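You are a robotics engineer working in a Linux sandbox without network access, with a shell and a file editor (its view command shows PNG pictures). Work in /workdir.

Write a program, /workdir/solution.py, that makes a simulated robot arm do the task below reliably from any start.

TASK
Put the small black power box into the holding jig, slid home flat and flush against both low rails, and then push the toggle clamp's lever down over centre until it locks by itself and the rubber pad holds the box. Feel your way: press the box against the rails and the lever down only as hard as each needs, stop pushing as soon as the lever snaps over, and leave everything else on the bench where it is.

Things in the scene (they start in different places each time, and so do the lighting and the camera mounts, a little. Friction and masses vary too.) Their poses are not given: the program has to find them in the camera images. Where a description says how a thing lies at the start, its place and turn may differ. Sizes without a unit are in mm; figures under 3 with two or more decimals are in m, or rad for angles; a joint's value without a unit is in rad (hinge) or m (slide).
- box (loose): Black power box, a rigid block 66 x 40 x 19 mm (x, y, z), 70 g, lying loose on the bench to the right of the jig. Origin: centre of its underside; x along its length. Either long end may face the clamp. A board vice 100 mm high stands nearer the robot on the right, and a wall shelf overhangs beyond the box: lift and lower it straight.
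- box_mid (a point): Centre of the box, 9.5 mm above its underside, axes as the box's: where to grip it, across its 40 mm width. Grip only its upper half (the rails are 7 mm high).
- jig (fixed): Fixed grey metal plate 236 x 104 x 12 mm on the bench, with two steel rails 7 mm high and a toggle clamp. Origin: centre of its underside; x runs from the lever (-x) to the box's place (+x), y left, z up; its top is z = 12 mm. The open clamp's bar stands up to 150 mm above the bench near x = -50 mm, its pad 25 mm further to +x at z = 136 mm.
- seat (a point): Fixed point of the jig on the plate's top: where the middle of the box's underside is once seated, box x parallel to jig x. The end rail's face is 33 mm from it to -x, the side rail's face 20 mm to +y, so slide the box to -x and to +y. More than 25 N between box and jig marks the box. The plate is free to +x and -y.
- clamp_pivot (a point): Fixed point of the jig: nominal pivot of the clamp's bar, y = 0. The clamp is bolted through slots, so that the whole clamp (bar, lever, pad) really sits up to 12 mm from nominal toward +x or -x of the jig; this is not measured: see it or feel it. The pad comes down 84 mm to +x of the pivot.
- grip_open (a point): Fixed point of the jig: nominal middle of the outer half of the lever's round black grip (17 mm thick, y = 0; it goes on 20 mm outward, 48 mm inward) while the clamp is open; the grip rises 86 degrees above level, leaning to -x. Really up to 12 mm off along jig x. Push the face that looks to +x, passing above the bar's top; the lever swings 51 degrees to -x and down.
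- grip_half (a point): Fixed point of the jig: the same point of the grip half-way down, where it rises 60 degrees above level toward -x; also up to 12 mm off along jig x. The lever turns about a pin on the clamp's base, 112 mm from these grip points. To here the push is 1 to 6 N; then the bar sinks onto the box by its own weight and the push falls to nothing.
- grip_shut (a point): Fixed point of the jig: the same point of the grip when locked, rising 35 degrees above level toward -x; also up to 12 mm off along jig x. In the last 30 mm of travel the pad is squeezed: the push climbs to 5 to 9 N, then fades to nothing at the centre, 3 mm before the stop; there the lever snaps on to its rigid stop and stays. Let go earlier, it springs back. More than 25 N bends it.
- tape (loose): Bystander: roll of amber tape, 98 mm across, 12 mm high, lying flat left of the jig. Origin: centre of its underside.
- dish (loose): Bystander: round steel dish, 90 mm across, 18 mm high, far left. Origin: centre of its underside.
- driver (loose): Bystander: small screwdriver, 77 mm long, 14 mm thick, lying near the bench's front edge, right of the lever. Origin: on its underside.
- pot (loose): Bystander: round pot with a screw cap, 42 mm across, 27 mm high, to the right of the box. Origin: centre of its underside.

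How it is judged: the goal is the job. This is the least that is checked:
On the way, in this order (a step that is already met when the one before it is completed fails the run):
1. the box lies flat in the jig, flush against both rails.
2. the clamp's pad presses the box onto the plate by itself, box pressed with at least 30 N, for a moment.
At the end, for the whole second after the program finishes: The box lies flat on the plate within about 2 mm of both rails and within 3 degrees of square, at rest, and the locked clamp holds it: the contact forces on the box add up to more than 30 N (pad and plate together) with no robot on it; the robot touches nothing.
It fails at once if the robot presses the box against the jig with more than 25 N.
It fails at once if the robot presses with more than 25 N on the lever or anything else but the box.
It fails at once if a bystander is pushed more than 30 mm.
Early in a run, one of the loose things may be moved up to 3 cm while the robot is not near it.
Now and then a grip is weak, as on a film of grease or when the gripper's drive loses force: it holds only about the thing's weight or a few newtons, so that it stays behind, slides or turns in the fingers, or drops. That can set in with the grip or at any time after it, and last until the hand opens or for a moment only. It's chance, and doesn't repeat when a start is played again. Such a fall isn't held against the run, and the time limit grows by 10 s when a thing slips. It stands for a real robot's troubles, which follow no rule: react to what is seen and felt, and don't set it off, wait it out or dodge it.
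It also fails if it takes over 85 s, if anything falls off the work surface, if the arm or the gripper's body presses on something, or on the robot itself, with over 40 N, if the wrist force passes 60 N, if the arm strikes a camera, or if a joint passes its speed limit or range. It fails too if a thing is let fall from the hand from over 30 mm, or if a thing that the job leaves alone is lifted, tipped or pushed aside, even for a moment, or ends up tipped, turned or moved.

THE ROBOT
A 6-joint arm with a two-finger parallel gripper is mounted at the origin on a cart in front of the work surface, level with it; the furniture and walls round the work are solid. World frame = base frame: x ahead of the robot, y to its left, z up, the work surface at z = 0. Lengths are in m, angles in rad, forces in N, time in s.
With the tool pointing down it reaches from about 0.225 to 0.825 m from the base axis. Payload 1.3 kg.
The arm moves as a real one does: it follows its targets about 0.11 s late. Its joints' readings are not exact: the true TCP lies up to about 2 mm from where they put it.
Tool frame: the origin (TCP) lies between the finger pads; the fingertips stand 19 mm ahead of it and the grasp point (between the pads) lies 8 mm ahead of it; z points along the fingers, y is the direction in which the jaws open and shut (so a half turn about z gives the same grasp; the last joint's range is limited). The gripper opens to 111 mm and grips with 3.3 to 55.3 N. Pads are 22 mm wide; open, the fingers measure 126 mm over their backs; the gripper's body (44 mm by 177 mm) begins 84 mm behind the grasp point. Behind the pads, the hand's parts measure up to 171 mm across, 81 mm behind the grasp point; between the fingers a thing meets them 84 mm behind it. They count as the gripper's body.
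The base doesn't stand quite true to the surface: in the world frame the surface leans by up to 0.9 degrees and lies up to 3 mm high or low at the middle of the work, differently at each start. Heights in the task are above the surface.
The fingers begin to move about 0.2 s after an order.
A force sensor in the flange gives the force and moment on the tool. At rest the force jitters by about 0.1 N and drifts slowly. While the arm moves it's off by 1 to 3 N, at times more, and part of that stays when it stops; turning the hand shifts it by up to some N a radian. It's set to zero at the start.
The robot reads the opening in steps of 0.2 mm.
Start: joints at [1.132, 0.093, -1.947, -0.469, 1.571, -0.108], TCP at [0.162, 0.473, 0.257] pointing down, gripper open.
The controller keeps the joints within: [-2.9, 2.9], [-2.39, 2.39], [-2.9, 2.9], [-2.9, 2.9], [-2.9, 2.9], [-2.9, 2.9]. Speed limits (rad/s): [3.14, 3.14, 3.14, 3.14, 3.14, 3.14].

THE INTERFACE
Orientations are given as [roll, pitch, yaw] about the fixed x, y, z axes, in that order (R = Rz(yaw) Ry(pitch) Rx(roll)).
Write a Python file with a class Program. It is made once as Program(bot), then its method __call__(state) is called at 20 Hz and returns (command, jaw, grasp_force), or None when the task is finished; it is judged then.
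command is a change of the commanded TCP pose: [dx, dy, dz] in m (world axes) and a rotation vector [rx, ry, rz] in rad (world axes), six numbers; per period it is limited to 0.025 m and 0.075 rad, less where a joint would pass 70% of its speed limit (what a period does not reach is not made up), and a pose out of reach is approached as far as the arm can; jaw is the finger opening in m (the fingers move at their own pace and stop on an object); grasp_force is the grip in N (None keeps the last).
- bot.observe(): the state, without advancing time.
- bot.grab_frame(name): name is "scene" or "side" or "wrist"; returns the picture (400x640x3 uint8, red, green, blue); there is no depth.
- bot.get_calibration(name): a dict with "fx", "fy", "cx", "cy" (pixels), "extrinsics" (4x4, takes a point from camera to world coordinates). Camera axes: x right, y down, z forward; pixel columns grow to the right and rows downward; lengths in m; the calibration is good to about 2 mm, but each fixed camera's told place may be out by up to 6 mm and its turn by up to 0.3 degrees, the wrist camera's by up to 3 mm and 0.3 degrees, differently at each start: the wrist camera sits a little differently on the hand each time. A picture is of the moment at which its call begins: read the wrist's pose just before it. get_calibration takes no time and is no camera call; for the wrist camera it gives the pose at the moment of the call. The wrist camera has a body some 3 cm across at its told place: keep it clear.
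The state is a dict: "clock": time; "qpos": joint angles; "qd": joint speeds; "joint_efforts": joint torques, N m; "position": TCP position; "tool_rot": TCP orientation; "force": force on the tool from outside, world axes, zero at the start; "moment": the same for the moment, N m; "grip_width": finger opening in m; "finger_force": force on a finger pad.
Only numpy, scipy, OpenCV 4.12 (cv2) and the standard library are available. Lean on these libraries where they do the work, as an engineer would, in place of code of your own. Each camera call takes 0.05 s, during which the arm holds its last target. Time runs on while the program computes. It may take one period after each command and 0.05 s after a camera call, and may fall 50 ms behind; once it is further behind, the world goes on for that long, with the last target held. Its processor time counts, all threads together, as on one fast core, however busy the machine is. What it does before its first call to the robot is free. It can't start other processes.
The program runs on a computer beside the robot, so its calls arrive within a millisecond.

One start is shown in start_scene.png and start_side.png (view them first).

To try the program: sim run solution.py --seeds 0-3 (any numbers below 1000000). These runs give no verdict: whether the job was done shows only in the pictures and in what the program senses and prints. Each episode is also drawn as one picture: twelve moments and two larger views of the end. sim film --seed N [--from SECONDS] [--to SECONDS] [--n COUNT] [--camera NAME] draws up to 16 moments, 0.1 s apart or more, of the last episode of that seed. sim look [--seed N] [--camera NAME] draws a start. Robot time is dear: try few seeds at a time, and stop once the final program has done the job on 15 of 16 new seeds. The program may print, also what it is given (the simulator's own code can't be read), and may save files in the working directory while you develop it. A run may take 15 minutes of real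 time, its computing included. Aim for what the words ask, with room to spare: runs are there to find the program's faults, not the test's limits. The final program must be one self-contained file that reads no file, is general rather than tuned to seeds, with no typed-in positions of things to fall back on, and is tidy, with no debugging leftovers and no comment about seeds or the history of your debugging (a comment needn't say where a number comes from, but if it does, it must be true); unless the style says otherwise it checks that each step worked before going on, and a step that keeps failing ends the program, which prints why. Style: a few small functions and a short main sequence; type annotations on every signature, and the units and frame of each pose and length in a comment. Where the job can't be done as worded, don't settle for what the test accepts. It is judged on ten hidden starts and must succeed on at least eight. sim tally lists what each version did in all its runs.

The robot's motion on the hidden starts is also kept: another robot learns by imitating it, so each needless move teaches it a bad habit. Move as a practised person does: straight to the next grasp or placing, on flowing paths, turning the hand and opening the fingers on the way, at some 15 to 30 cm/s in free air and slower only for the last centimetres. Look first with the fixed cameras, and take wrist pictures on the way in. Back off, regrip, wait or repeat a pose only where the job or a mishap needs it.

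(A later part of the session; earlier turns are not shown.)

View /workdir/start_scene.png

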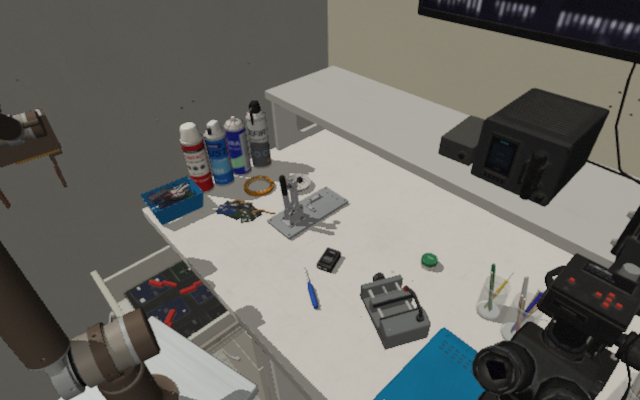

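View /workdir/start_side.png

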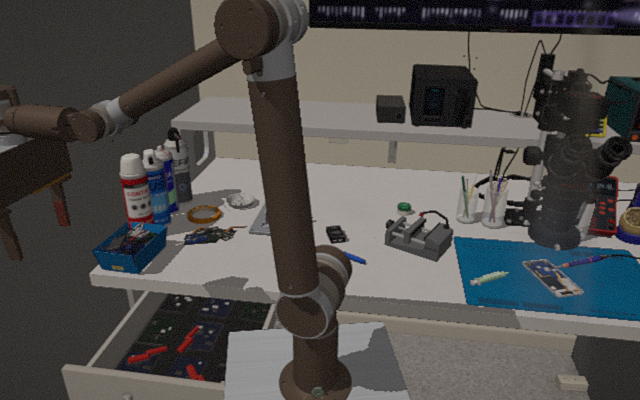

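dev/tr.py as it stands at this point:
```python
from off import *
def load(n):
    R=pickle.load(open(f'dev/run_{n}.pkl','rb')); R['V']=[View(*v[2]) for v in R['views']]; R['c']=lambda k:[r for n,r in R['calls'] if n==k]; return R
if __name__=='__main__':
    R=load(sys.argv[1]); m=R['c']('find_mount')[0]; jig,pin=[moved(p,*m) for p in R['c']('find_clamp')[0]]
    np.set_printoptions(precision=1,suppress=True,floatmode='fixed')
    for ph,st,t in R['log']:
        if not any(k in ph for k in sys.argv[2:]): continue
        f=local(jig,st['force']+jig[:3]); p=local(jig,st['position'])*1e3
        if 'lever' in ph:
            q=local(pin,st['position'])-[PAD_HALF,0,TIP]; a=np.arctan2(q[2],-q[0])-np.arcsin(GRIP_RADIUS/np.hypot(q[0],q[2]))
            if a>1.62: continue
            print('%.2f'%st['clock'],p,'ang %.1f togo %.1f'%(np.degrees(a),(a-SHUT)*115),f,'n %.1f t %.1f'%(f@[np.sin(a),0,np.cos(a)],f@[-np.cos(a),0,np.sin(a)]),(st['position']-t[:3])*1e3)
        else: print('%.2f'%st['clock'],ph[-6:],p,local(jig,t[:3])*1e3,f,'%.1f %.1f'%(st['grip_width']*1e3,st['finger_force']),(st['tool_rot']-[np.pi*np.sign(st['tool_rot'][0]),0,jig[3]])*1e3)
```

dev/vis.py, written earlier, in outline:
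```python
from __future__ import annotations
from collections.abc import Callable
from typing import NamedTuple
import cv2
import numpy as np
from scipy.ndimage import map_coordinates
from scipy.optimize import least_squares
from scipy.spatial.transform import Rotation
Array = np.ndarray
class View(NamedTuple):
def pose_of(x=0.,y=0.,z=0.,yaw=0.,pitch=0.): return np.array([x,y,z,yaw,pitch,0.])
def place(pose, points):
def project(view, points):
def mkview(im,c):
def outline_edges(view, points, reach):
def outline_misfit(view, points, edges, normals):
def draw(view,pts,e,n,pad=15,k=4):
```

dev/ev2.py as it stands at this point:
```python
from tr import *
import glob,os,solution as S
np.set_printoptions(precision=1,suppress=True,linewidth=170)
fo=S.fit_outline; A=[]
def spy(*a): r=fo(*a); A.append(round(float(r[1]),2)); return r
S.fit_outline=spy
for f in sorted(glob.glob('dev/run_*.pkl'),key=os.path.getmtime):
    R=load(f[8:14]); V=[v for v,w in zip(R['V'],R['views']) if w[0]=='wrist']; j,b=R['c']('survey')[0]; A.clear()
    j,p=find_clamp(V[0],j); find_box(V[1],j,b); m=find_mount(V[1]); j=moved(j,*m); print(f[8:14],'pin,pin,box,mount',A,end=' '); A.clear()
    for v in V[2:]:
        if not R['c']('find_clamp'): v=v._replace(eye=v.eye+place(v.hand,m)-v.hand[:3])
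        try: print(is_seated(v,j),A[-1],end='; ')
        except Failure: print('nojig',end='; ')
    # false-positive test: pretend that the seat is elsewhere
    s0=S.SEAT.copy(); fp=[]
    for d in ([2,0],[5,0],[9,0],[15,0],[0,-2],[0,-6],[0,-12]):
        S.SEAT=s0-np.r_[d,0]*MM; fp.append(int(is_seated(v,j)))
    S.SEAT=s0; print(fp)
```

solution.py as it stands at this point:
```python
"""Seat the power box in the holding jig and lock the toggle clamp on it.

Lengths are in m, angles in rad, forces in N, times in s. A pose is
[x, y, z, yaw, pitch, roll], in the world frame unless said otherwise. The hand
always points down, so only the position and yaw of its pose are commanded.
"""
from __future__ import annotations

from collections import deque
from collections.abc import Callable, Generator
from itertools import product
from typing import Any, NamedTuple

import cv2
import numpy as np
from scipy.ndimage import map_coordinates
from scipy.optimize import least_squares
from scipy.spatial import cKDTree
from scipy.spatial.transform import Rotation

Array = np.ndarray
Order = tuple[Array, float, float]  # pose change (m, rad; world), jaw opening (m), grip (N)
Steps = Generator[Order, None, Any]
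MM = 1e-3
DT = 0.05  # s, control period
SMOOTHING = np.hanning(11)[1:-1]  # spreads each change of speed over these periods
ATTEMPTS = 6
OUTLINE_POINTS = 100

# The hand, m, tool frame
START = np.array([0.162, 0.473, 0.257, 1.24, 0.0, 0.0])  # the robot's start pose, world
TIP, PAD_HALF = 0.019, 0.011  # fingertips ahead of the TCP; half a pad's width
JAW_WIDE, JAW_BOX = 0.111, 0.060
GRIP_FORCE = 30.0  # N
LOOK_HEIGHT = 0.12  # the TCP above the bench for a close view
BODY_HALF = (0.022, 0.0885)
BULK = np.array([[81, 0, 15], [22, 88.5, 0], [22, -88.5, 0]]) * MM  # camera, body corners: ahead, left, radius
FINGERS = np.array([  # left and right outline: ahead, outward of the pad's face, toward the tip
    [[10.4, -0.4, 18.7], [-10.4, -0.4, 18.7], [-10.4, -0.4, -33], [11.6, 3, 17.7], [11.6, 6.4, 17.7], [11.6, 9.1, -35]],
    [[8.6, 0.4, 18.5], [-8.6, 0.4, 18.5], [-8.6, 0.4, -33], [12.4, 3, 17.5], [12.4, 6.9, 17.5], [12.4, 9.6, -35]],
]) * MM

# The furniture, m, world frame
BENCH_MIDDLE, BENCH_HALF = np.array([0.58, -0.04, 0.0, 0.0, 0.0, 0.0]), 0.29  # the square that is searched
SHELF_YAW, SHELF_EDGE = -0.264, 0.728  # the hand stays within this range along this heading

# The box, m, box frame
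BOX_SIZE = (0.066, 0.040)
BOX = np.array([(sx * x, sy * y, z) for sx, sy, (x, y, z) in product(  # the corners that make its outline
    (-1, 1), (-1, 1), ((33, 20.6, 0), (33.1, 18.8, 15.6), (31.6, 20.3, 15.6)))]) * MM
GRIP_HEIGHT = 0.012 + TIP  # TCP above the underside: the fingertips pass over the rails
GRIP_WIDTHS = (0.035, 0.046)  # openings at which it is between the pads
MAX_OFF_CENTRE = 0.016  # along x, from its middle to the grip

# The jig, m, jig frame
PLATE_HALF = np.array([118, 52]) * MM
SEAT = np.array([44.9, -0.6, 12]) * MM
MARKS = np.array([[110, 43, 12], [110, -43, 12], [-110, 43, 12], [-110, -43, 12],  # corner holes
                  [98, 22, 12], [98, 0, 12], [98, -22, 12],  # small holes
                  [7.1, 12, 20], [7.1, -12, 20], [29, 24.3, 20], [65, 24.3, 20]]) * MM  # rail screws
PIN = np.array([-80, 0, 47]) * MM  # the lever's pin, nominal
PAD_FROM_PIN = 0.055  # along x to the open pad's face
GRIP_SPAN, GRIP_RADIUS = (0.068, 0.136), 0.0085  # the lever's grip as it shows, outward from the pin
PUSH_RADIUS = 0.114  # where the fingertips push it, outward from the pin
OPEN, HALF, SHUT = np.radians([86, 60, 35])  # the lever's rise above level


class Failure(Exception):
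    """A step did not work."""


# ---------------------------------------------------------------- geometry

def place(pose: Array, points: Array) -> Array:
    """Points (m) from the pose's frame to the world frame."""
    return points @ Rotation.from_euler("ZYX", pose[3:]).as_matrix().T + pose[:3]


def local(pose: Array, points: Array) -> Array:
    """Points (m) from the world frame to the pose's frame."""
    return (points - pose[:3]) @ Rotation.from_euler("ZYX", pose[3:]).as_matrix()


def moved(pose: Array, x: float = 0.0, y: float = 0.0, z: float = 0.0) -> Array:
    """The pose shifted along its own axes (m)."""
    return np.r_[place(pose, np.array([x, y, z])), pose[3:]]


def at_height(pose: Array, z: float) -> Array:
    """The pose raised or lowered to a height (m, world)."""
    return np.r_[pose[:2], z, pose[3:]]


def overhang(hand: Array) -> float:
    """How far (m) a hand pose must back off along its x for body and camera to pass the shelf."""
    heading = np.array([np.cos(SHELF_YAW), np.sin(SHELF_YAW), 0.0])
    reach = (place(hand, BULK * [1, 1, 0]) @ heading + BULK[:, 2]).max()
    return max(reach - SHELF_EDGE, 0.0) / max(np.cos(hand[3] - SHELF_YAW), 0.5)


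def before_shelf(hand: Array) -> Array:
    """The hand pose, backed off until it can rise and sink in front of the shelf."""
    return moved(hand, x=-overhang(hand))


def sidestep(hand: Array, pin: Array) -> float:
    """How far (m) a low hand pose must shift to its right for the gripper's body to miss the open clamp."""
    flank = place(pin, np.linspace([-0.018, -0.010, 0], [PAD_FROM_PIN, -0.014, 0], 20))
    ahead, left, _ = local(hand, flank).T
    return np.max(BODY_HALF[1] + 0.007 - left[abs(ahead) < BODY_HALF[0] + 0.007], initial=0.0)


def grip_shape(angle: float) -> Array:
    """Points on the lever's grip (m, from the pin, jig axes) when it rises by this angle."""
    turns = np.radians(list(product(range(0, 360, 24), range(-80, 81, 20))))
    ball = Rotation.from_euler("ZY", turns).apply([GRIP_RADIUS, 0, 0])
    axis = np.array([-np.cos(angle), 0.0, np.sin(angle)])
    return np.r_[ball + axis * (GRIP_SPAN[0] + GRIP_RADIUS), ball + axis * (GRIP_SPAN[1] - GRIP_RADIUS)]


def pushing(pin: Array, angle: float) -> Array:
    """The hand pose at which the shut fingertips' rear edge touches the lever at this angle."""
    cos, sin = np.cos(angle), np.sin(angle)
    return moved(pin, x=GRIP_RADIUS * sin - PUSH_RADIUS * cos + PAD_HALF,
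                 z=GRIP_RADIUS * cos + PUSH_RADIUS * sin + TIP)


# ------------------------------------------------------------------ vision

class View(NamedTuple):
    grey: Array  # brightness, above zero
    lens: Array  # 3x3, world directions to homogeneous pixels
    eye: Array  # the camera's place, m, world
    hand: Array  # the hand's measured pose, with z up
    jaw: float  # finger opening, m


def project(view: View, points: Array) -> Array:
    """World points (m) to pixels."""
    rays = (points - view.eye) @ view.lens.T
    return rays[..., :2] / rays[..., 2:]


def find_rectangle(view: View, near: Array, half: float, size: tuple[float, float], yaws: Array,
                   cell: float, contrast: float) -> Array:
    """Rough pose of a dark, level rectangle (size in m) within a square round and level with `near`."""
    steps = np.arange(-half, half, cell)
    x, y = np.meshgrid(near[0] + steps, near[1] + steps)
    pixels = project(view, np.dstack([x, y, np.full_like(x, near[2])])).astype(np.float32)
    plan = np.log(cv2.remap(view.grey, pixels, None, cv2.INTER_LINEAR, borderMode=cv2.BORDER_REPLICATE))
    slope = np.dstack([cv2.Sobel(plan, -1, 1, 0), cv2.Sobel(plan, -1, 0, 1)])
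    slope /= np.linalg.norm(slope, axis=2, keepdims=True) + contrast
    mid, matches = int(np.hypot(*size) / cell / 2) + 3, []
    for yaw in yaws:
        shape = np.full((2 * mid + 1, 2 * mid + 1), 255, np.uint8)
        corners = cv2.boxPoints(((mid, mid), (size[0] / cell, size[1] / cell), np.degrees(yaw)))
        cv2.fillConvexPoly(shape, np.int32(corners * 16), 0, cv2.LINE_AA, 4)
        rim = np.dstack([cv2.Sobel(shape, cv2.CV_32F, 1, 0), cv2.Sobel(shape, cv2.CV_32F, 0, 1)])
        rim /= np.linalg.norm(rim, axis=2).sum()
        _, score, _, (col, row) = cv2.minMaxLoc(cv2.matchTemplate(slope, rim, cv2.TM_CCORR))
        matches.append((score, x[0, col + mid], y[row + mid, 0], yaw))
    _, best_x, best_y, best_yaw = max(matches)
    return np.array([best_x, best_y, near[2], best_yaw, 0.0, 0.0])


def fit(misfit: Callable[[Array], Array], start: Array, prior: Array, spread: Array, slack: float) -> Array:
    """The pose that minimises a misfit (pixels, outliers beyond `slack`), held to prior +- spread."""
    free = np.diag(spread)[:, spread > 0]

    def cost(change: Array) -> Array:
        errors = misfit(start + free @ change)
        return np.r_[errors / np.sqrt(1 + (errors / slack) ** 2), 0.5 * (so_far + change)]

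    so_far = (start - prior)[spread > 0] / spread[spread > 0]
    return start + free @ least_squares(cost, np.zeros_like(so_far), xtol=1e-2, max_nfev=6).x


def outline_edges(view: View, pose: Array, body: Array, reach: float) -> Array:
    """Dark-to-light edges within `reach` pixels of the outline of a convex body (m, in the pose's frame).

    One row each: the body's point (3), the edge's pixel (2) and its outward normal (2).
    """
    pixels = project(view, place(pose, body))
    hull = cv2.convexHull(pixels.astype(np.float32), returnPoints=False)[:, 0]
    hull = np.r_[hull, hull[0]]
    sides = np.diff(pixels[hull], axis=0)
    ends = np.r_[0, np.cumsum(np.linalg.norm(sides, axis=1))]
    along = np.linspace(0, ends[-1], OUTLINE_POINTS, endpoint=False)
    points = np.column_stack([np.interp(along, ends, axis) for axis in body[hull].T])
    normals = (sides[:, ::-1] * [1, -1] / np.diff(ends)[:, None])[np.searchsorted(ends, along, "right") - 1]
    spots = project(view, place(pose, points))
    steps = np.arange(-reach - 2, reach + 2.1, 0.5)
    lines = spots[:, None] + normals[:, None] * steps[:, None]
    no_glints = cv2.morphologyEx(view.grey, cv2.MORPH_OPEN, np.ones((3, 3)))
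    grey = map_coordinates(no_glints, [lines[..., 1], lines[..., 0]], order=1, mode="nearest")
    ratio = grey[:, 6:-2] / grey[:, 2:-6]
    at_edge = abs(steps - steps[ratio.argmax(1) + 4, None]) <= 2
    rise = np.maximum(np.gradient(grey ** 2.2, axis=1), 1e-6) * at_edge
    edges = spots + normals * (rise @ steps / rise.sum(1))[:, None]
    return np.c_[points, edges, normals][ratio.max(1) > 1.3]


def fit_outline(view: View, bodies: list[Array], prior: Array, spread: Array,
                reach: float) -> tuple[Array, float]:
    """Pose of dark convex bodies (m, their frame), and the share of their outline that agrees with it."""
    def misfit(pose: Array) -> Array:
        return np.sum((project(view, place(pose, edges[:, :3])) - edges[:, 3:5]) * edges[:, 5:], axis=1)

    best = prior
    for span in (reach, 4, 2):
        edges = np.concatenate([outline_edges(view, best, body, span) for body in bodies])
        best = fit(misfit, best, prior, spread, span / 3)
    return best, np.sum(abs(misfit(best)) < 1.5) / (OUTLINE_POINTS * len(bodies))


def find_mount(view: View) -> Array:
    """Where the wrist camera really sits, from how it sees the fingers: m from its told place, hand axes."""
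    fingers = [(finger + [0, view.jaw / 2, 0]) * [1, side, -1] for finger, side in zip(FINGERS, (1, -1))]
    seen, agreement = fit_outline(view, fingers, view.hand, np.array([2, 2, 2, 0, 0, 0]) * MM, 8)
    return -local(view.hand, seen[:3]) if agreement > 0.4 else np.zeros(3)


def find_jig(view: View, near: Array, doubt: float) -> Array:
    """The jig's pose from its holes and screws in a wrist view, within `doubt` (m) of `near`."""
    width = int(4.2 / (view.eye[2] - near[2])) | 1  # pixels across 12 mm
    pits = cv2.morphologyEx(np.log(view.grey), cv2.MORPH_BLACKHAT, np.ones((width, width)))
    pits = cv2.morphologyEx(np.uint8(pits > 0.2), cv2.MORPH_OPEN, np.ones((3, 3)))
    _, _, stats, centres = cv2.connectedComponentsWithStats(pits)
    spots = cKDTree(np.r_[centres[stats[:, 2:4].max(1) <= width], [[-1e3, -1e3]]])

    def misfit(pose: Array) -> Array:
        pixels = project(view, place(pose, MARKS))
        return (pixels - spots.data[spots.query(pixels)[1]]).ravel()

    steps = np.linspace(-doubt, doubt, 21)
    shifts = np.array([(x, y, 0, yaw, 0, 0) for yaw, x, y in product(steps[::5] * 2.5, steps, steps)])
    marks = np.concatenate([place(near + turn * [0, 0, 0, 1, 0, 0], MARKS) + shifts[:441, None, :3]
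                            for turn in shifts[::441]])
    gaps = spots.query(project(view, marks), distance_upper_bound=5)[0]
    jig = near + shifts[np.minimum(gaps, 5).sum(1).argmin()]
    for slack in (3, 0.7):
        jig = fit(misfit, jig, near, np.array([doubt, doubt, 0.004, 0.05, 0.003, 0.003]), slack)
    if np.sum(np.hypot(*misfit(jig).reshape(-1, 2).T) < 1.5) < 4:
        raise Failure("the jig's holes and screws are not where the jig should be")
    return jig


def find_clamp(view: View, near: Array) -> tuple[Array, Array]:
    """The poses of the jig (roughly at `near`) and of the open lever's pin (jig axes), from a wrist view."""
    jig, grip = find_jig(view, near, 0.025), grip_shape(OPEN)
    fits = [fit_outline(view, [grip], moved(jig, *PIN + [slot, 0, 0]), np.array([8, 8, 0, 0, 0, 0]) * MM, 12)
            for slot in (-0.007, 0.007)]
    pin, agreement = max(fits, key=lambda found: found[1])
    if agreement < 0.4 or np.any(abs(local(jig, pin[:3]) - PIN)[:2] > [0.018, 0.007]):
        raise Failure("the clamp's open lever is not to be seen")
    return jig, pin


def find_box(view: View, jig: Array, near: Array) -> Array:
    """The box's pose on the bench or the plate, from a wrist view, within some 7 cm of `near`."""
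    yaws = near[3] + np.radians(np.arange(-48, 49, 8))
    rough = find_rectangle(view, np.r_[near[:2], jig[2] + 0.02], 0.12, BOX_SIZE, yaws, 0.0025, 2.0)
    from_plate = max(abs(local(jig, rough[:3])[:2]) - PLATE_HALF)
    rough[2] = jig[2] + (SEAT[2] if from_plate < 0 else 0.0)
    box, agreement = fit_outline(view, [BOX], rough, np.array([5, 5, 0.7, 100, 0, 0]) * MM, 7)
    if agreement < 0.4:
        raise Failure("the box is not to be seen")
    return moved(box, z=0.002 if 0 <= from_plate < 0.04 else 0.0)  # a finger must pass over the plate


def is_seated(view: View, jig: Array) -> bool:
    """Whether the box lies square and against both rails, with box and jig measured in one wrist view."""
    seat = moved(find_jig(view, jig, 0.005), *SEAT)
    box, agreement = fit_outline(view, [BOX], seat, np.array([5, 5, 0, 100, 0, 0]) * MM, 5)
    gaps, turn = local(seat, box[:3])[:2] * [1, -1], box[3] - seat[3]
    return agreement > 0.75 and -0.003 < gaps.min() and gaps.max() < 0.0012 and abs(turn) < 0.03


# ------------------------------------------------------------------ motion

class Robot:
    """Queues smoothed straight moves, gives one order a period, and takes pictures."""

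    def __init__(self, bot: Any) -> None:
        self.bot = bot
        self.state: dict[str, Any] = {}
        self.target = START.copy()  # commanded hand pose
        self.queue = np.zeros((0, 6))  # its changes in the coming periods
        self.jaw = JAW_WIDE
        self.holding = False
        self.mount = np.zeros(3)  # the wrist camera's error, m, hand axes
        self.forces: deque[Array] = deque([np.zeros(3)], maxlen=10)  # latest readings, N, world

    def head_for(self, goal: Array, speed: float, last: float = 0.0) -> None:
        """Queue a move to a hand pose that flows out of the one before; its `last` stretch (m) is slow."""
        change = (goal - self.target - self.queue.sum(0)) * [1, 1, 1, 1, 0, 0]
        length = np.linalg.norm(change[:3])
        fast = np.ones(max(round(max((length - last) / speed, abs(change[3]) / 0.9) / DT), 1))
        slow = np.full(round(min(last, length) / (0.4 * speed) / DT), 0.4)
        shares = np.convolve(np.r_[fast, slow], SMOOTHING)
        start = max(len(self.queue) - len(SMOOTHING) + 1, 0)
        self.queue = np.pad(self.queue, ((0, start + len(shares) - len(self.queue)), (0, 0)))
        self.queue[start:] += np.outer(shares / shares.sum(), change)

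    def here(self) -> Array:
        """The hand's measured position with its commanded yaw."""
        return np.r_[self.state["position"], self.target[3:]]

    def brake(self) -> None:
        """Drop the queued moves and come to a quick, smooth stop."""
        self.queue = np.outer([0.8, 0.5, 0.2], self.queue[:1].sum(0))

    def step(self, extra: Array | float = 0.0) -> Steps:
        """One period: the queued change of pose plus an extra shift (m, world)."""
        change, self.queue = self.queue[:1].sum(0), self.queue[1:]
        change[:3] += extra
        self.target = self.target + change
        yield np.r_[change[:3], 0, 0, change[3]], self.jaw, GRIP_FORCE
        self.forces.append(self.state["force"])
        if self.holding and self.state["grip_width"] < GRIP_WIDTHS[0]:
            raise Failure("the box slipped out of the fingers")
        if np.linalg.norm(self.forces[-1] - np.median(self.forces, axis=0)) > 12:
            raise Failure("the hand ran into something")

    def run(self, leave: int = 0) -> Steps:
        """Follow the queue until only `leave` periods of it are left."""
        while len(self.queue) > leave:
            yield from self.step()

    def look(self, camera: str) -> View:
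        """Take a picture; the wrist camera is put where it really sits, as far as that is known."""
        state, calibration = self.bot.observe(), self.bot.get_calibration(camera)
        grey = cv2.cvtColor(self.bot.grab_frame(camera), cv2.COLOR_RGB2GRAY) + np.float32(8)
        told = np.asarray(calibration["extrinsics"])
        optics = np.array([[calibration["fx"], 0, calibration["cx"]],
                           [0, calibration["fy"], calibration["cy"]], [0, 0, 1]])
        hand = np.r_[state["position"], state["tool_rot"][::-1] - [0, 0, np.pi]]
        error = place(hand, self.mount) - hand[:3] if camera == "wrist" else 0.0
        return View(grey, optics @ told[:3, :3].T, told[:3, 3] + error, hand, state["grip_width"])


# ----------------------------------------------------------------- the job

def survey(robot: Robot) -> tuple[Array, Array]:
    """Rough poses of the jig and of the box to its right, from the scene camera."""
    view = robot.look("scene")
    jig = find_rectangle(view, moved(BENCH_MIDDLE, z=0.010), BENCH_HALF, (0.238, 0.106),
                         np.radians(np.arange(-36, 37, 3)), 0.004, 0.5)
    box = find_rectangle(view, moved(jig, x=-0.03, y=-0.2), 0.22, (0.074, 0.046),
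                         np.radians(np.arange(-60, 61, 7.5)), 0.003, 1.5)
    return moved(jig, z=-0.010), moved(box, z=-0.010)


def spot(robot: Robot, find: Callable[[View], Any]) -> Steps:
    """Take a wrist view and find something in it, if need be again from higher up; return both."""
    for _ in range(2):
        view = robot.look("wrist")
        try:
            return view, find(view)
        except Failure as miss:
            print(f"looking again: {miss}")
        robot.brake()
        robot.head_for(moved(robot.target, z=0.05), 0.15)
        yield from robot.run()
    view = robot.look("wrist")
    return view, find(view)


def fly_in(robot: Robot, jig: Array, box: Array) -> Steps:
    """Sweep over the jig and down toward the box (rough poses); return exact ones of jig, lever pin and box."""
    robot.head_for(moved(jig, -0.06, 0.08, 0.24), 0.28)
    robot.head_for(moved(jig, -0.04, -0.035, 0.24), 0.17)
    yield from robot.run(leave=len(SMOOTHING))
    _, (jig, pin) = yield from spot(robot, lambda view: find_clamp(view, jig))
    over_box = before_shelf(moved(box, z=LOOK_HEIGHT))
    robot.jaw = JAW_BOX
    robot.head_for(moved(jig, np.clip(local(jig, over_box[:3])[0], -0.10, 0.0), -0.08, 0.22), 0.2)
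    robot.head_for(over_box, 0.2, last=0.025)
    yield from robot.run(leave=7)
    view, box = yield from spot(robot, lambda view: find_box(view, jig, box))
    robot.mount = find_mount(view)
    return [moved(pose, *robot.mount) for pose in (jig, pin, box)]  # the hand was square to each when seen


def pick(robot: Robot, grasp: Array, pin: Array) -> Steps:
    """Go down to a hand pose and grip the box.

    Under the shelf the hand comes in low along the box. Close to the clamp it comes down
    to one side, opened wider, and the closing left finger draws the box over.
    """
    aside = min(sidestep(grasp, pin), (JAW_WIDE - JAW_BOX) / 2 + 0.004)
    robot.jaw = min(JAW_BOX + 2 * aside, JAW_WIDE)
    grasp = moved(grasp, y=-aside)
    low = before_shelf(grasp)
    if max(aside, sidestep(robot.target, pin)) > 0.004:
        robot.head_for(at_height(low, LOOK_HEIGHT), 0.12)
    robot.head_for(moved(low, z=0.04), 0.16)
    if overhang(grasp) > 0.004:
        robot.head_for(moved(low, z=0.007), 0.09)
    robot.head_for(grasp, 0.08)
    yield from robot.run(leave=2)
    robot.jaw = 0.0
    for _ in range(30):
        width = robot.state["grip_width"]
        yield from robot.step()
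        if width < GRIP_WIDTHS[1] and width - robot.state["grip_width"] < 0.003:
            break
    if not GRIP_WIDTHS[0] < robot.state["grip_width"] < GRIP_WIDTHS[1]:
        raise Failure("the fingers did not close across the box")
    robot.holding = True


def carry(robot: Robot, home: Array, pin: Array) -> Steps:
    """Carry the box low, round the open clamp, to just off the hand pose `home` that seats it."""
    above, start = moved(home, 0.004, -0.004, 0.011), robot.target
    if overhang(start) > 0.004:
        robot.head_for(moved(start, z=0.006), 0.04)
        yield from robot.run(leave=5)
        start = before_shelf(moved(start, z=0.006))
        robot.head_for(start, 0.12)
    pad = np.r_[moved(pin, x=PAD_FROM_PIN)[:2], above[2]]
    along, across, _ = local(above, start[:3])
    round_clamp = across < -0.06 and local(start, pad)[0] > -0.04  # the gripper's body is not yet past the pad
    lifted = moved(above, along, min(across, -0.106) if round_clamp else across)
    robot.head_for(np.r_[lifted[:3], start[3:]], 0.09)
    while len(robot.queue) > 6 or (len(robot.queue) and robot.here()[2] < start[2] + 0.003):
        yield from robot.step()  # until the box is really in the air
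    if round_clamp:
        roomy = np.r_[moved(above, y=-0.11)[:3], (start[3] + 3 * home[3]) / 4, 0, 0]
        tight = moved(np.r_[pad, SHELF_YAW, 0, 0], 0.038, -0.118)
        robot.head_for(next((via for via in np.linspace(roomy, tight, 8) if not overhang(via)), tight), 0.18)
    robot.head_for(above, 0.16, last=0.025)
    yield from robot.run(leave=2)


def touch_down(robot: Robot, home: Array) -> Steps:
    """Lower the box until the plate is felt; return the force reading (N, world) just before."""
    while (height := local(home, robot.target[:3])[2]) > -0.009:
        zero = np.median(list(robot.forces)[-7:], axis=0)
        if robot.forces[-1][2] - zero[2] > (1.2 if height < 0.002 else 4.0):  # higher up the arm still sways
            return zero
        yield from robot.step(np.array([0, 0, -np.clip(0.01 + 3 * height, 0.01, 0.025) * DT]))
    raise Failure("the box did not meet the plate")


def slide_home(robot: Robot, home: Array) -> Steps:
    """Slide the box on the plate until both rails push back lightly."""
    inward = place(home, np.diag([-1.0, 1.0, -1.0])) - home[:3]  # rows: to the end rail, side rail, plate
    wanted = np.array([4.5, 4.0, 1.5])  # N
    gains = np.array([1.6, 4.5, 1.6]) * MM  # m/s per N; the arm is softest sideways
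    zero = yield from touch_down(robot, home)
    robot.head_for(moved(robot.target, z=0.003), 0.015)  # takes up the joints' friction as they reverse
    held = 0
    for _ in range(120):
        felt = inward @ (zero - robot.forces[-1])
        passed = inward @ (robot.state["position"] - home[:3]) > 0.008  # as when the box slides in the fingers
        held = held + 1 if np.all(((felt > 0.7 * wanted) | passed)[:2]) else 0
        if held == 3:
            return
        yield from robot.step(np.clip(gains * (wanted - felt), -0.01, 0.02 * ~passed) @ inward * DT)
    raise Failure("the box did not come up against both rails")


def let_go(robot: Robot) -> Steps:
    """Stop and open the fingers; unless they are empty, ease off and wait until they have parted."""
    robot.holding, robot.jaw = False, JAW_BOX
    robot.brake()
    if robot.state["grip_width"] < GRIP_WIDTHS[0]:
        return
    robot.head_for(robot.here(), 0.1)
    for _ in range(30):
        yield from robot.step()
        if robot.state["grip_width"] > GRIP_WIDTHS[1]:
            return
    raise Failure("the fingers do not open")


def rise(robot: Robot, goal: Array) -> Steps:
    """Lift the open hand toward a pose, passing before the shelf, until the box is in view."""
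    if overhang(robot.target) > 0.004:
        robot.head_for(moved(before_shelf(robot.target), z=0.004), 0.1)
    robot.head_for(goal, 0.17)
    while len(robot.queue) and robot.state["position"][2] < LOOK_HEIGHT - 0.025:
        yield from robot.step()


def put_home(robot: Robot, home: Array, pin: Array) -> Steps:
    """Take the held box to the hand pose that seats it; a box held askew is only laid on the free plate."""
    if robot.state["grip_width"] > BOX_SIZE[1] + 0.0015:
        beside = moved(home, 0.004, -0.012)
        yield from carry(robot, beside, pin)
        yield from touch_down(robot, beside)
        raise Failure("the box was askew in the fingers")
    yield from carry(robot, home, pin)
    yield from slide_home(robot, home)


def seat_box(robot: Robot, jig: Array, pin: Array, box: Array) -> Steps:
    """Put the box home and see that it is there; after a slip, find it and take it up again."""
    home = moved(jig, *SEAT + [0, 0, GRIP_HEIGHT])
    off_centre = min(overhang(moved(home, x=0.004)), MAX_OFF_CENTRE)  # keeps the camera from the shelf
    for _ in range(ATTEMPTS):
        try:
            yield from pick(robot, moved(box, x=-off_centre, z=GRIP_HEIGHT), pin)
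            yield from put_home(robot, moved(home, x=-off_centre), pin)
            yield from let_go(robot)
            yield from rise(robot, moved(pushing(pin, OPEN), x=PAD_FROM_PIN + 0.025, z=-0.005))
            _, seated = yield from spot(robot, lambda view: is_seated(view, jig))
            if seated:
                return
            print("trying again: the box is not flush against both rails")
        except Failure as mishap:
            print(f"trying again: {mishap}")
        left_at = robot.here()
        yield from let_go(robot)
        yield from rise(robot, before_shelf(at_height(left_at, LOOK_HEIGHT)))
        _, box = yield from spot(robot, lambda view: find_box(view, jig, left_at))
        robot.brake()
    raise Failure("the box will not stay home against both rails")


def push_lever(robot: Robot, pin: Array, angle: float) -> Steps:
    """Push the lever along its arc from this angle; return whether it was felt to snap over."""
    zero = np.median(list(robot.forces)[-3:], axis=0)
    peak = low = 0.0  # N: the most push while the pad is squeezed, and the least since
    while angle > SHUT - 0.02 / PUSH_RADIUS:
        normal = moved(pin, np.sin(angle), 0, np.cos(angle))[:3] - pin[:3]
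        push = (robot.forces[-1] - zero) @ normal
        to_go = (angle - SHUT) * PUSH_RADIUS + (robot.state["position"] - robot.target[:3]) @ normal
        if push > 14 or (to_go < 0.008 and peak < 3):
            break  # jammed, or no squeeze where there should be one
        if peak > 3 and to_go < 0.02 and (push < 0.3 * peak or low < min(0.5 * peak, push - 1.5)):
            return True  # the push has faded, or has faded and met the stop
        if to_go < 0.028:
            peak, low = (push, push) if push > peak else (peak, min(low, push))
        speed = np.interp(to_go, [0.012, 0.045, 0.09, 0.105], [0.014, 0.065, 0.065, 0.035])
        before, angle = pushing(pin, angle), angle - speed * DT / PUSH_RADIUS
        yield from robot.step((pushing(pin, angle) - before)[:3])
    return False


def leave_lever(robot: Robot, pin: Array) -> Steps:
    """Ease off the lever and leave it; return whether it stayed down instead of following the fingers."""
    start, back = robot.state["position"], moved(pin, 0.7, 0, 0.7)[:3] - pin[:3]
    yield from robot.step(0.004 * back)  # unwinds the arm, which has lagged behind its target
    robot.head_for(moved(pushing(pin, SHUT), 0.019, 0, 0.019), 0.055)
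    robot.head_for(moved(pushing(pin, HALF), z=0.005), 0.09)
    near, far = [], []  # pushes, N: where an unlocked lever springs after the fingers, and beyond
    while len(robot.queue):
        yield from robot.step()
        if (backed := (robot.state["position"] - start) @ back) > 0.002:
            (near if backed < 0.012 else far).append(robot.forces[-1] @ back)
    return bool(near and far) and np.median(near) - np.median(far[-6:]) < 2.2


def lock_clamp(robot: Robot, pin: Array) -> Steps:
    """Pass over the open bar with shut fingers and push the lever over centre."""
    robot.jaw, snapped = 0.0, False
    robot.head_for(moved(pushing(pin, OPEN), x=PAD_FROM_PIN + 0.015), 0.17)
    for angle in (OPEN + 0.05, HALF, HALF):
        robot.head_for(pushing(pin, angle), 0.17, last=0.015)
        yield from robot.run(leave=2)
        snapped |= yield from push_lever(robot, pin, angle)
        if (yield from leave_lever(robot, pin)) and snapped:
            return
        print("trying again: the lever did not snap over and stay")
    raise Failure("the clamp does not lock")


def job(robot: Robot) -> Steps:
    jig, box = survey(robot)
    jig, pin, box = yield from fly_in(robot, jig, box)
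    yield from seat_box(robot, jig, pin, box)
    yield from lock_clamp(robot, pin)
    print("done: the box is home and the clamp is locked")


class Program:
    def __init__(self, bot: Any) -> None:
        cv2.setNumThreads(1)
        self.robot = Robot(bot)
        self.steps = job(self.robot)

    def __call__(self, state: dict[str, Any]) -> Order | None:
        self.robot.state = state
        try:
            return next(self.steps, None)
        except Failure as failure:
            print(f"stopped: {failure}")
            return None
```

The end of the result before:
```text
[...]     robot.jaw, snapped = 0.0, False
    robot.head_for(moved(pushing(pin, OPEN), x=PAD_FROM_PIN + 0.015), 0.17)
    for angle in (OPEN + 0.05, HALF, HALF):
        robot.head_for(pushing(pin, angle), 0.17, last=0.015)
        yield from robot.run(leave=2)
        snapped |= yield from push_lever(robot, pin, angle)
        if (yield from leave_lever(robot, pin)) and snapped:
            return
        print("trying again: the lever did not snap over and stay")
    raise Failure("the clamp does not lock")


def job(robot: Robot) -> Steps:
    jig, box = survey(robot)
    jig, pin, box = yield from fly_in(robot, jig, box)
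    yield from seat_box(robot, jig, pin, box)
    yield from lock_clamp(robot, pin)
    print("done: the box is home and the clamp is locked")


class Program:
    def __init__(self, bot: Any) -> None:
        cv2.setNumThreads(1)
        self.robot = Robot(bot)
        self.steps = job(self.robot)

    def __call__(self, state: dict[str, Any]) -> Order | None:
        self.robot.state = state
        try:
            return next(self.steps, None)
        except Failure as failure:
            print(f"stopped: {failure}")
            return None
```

```bash
cd /workdir; cat > dev/ev3.py <<'E'
from tr import *
from vis import draw,sheet
import glob,os
np.set_printoptions(precision=1,suppress=True,linewidth=170)
ims=[];G=grip_shape(OPEN)
for f in sorted(glob.glob('dev/run_*.pkl'),key=os.path.getmtime):
    R=load(f[8:14]); v=[v for v,w in zip(R['V'],R['views']) if w[0]=='wrist'][0]; j,b=R['c']('survey')[0]
    t=time.time(); j,p=find_clamp(v,j); t=time.time()-t
    F=[fit_outline(v,[G],moved(j,*PIN+[s,0,0]),np.array([8,8,0,0,0,0])*MM,6) for s in np.arange(-.014,.015,.002)]; q,a=max(F,key=lambda x:x[1])
    print(f[8:14],local(j,p[:3])*1e3,local(j,q[:3])*1e3,a,'cam',local(j,v.eye)*1e3,'%.3f'%t)
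    ims.append(draw(v,place(p,G),outline_edges(v,p,G,3)[:,3:5],0,22,3))
sheet(ims,'dev/a.png')
E
python3 dev/ev3.py
```

View /workdir/dev/a.png

```text
1a69d9 [-69.9   0.2  47. ] [-69.8   0.2  47. ] 0.61 cam [ 27.6  32.1 387.7] 0.122
a6d2a2 [-92.1  -0.3  47. ] [-92.1  -0.3  47. ] 0.53 cam [ 28.2  32.1 387.3] 0.076
850e5b [-79.7  -1.1  47. ] [-79.7  -1.1  47. ] 0.98 cam [ 44.3  18.5 390.4] 0.081
756e94 [-71.5   0.2  47. ] [-71.6   0.2  47. ] 0.94 cam [ 39.2  15.  385. ] 0.073
8cfce7 [-75.2   0.7  47. ] [-75.2   0.7  47. ] 0.92 cam [ 33.7  18.2 387.1] 0.077
1486a9 [-85.8   0.3  47. ] [-85.8   0.3  47. ] 1.0 cam [ 35.1   9.2 381.3] 0.093
906780 [-78.6   0.5  47. ] [-78.6   0.5  47. ] 0.91 cam [ 37.2  19.2 388.1] 0.083
f1ccc8 [-89.9   0.   47. ] [-89.9   0.1  47. ] 0.63 cam [ 28.5   7.3 390. ] 0.079
6a65d1 [-91.   0.  47.] [-91.   0.  47.] 0.96 cam [ 33.7  13.  385.8] 0.082
cef63d [-78.    0.9  47. ] [-77.9   0.9  47. ] 0.92 cam [ 38.3  15.7 382.8] 0.075
833ba7 [-79.5  -0.7  47. ] [-79.3  -0.7  47. ] 0.53 cam [ 30.9   7.2 390.8] 0.076
141f84 [-88.2  -1.5  47. ] [-88.2  -1.5  47. ] 0.97 cam [ 31.1  20.8 380.9] 0.120
7e23ab [-87.9  -0.5  47. ] [-87.2  -0.3  47. ] 0.56 cam [ 23.   10.3 383.1] 0.081
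cfe1b2 [-84.2   0.9  47. ] [-84.2   0.9  47. ] 0.95 cam [ 33.5   7.1 384.6] 0.089
1ef519 [-76.9   1.9  47. ] [-76.9   1.9  47. ] 0.94 cam [ 40.1  18.9 384.1] 0.132
99f0cf [-71.2  -0.6  47. ] [-71.2  -0.6  47. ] 0.94 cam [ 40.7  11.9 377.6] 0.081
```

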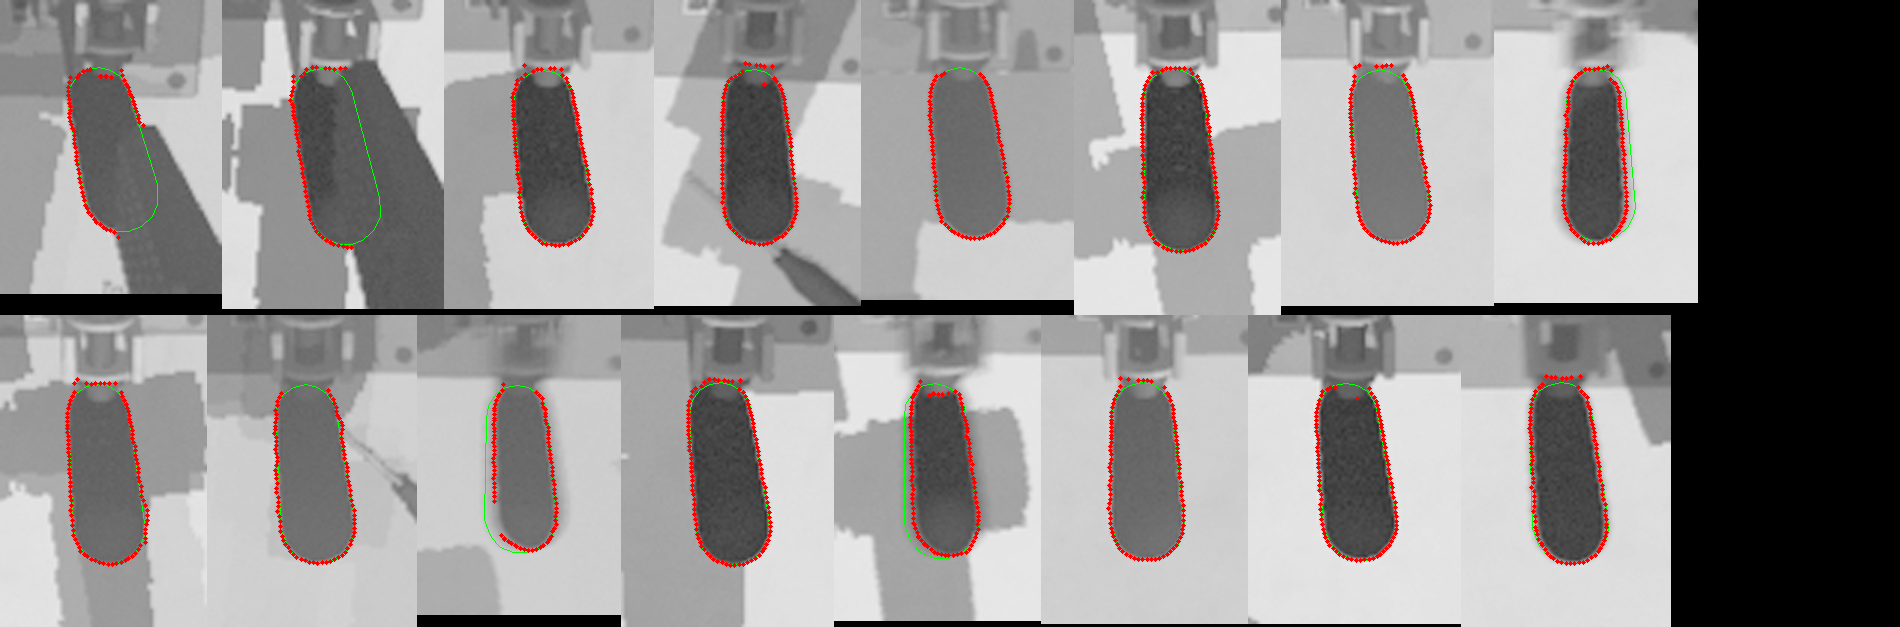

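```bash
cd /workdir; cat > dev/p5.py <<'E'
exec(open('dev/ed.py').read())
between("    shifts = np.array([(x, y, 0, yaw","    for slack in (3, 0.7)",'''    shifts = np.array(list(product(steps, steps, [0.0])))
    turned = [near + [0, 0, 0, yaw, 0, 0] for yaw in np.linspace(-2.5, 2.5, 5) * doubt]
    marks = np.array([place(pose, MARKS) + shifts[:, None] for pose in turned])
    gaps = np.minimum(spots.query(project(view, marks), distance_upper_bound=5)[0], 5).sum(2)
    turn, shift = np.unravel_index(gaps.argmin(), gaps.shape)
    jig = turned[turn] + np.r_[shifts[shift], 0, 0, 0]
''')
rep("-0.035, 0.24), 0.17)","-0.03, 0.24), 0.15)")
between("# The hand, m, tool frame","# The box, m, box frame",'''# The hand, m; x is toward the wrist camera, y along the jaws to the left
START = np.array([0.162, 0.473, 0.257, 1.24, 0.0, 0.0])  # the robot's start pose, world
TIP, PAD_HALF = 0.019, 0.011  # fingertips below the TCP; half a pad's width
JAW_WIDE, JAW_BOX = 0.111, 0.060  # openings: the widest, and for passing round the box
GRIP_FORCE = 30.0  # N
LOOK_HEIGHT = 0.12  # the TCP above the bench for a close view
BODY_HALF = (0.022, 0.0885)  # the gripper's body in x and y
BULK = np.array([[81, 0, 15], [22, 88.5, 0], [22, -88.5, 0]]) * MM  # camera and body corners: x, y, radius
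FINGERS = np.array([  # outlines of the left and right finger: x, outward of the pad's face, down
    [[10.4, -0.4, 18.7], [-10.4, -0.4, 18.7], [-10.4, -0.4, -33],
     [11.6, 3, 17.7], [11.6, 6.4, 17.7], [11.6, 9.1, -35]],
    [[8.6, 0.4, 18.5], [-8.6, 0.4, 18.5], [-8.6, 0.4, -33],
     [12.4, 3, 17.5], [12.4, 6.9, 17.5], [12.4, 9.6, -35]]]) * MM

# The furniture, m, world frame
BENCH_MIDDLE, BENCH_HALF = np.array([0.58, -0.04, 0.0, 0.0, 0.0, 0.0]), 0.29  # the square that is searched
SHELF_YAW, SHELF_EDGE = -0.264, 0.728  # heading (rad) to the shelf; range to its edge, less a margin

''')
rep('''    """Rough pose of a dark, level rectangle (size in m) within a square round and level with `near`."""
''','''    """Rough pose of a dark rectangle (size in m) level with `near` and within `half` (m) of it.

    Its rim is matched in a plan view of `cell` m a pixel; edges fainter than `contrast` count for little.
    """
''')
s=s.replace("    rise = np.maximum(np.gradient(grey ** 2.2, axis=1), 1e-6) * at_edge\n","    climb = np.maximum(np.gradient(grey ** 2.2, axis=1), 1e-6) * at_edge  # in linear light\n").replace("(rise @ steps / rise.sum(1))","(climb @ steps / climb.sum(1))")
rep('''def job(robot: Robot) -> Steps:
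''','''def job(robot: Robot) -> Steps:
    """The main sequence; jig, box and pin are world poses."""
''')
rep('''class Program:
''','''class Program:
    """Plays the job one control period a call, and ends with the reason if a step keeps failing."""

''')
rep("OUTLINE_POINTS = 100\n","OUTLINE_POINTS = 100  # edge searches round one body\n")
rep("ATTEMPTS = 6\n","ATTEMPTS = 6  # at seating the box\n")
rep("SEAT = np.array([44.9, -0.6, 12]) * MM\n","SEAT = np.array([44.9, -0.6, 12]) * MM  # the middle of the seated box's underside\n")
open('solution.py','w').write(s)
E
python3 dev/p5.py && python3 dev/ev2.py | cut -c1-100 | tail -4 && awk 'length>120' solution.py; sim run solution.py --seeds 100-107
```

```text
7e23ab pin,pin,box,mount [0.53, 0.39, 0.99, 0.76] False 0.15; True 0.91; [0, 0, 0, 0, 0, 0, 0]
cfe1b2 pin,pin,box,mount [0.95, 0.73, 0.94, 0.74] False 0.36; False 0.07; True 0.91; [0, 0, 0, 0, 0,
1ef519 pin,pin,box,mount [0.93, 0.93, 1.0, 0.73] False 0.23; False 0.25; True 0.86; [0, 0, 0, 0, 0, 
99f0cf pin,pin,box,mount [0.65, 0.93, 1.0, 0.77] False 0.16; False 0.27; True 0.93; [0, 0, 0, 0, 0, 
seed 100: ran (18.65 s)
  peaks (forces smoothed over 0.04 s; joint_speed as a share of its limit): {'wrist_N': 7.44, 'joint_speed': 0.22}
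  printed:
    done: the box is home and the clamp is locked
seed 101: ran (16.5 s)
  peaks (forces smoothed over 0.04 s; joint_speed as a share of its limit): {'wrist_N': 8.17, 'joint_speed': 0.29}
  printed:
    done: the box is home and the clamp is locked
seed 102: ran (16.7 s)
  peaks (forces smoothed over 0.04 s; joint_speed as a share of its limit): {'wrist_N': 8.86, 'joint_speed': 0.2}
  printed:
    done: the box is home and the clamp is locked
seed 103: ran (17.3 s)
  peaks (forces smoothed over 0.04 s; joint_speed as a share of its limit): {'wrist_N': 8.21, 'joint_speed': 0.2}
  printed:
    done: the box is home and the clamp is locked
seed 104: ran (17.15 s)
  peaks (forces smoothed over 0.04 s; joint_speed as a share of its limit): {'wrist_N': 7.47, 'joint_speed': 0.19}
  printed:
    done: the box is home and the clamp is locked
seed 105: ran (16.3 s)
  peaks (forces smoothed over 0.04 s; joint_speed as a share of its limit): {'wrist_N': 8.09, 'joint_speed': 0.25}
  printed:
    done: the box is home and the clamp is locked
seed 106: ran (16.65 s)
  peaks (forces smoothed over 0.04 s; joint_speed as a share of its limit): {'wrist_N': 8.52, 'joint_speed': 0.37}
  printed:
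    done: the box is home and the clamp is locked
seed 107: ran (9.65 s)
  peaks (forces smoothed over 0.04 s; joint_speed as a share of its limit): {'wrist_N': 19.27, 'joint_speed': 0.44}
  printed:
    trying again: the hand ran into something
    stopped: the hand ran into something
seed 100 drawn, picture: /workdir/pics/film_57_100.png
seed 101 drawn, picture: /workdir/pics/film_57_101.png
seed 102 drawn, picture: /workdir/pics/film_57_102.png
seed 103 drawn, picture: /workdir/pics/film_57_103.png
seed 104 drawn, picture: /workdir/pics/film_57_104.png
seed 105 drawn, picture: /workdir/pics/film_57_105.png
seed 106 drawn, picture: /workdir/pics/film_57_106.png
seed 107 drawn, picture: /workdir/pics/film_57_107.png
8 run
```

View /workdir/pics/film_57_107.png

```bash
cd /workdir; cat solution.py dev/hook.py > dev/t.py; sim run dev/t.py --seeds 107
```

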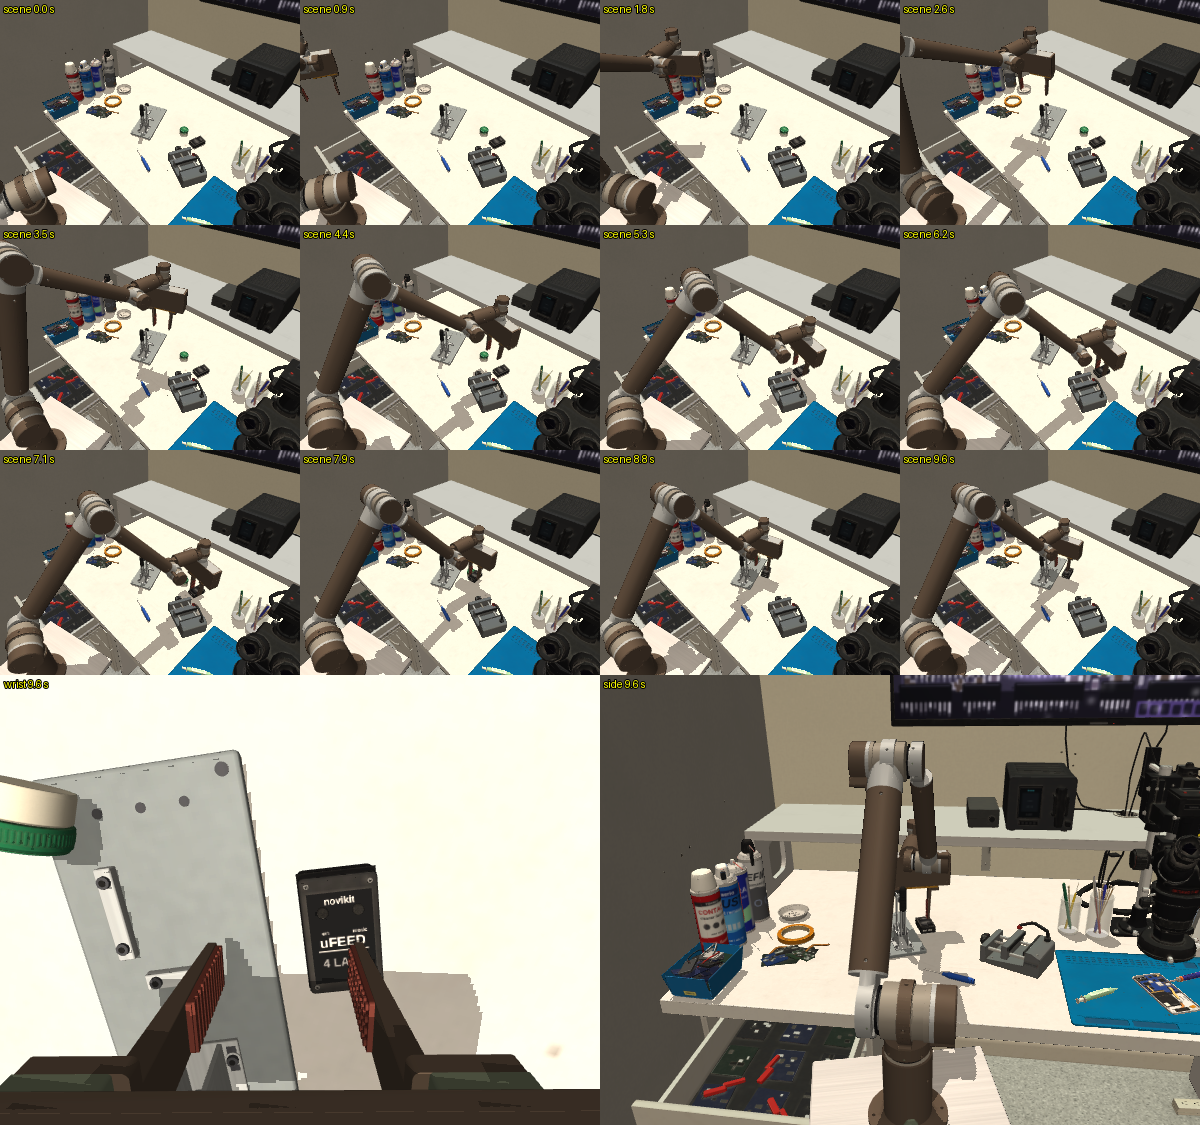

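```text
seed 107: ran (9.65 s)
  peaks (forces smoothed over 0.04 s; joint_speed as a share of its limit): {'wrist_N': 19.27, 'joint_speed': 0.44}
  printed:
       survey (array([ 0.606 , -0.05  ,  0.    ,  0.1571]), array([ 0.5977, -0.3102,  0.    , -0.5236])) 143 ms
    0.00 fly_in [0.159  0.4694 0.2528]
       find_clamp (array([ 0.6093, -0.0415, -0.0005,  0.1432, -0.0001, -0.0003]), array([ 0.5291, -0.0532,  0.0465,  0.1432, -0.0001, -0.0003])) 140 ms
       find_box [ 0.5843 -0.3292  0.0014 -0.5267  0.      0.    ] 60 ms
       find_mount [ 0.0012 -0.0001 -0.0002] 28 ms
    4.40 seat_box/pick [ 0.5695 -0.2837  0.129 ]
    6.00 seat_box/put_home/carry [ 0.578  -0.3288  0.0328]
    trying again: the hand ran into something
    8.30 seat_box/let_go [ 0.6288 -0.1377  0.06  ]
    stopped: the hand ran into something
    8.35  [ 0.633  -0.1351  0.0634]
    saved 570184
seed 107 drawn, picture: /workdir/pics/film_58_107.png
1 run
```

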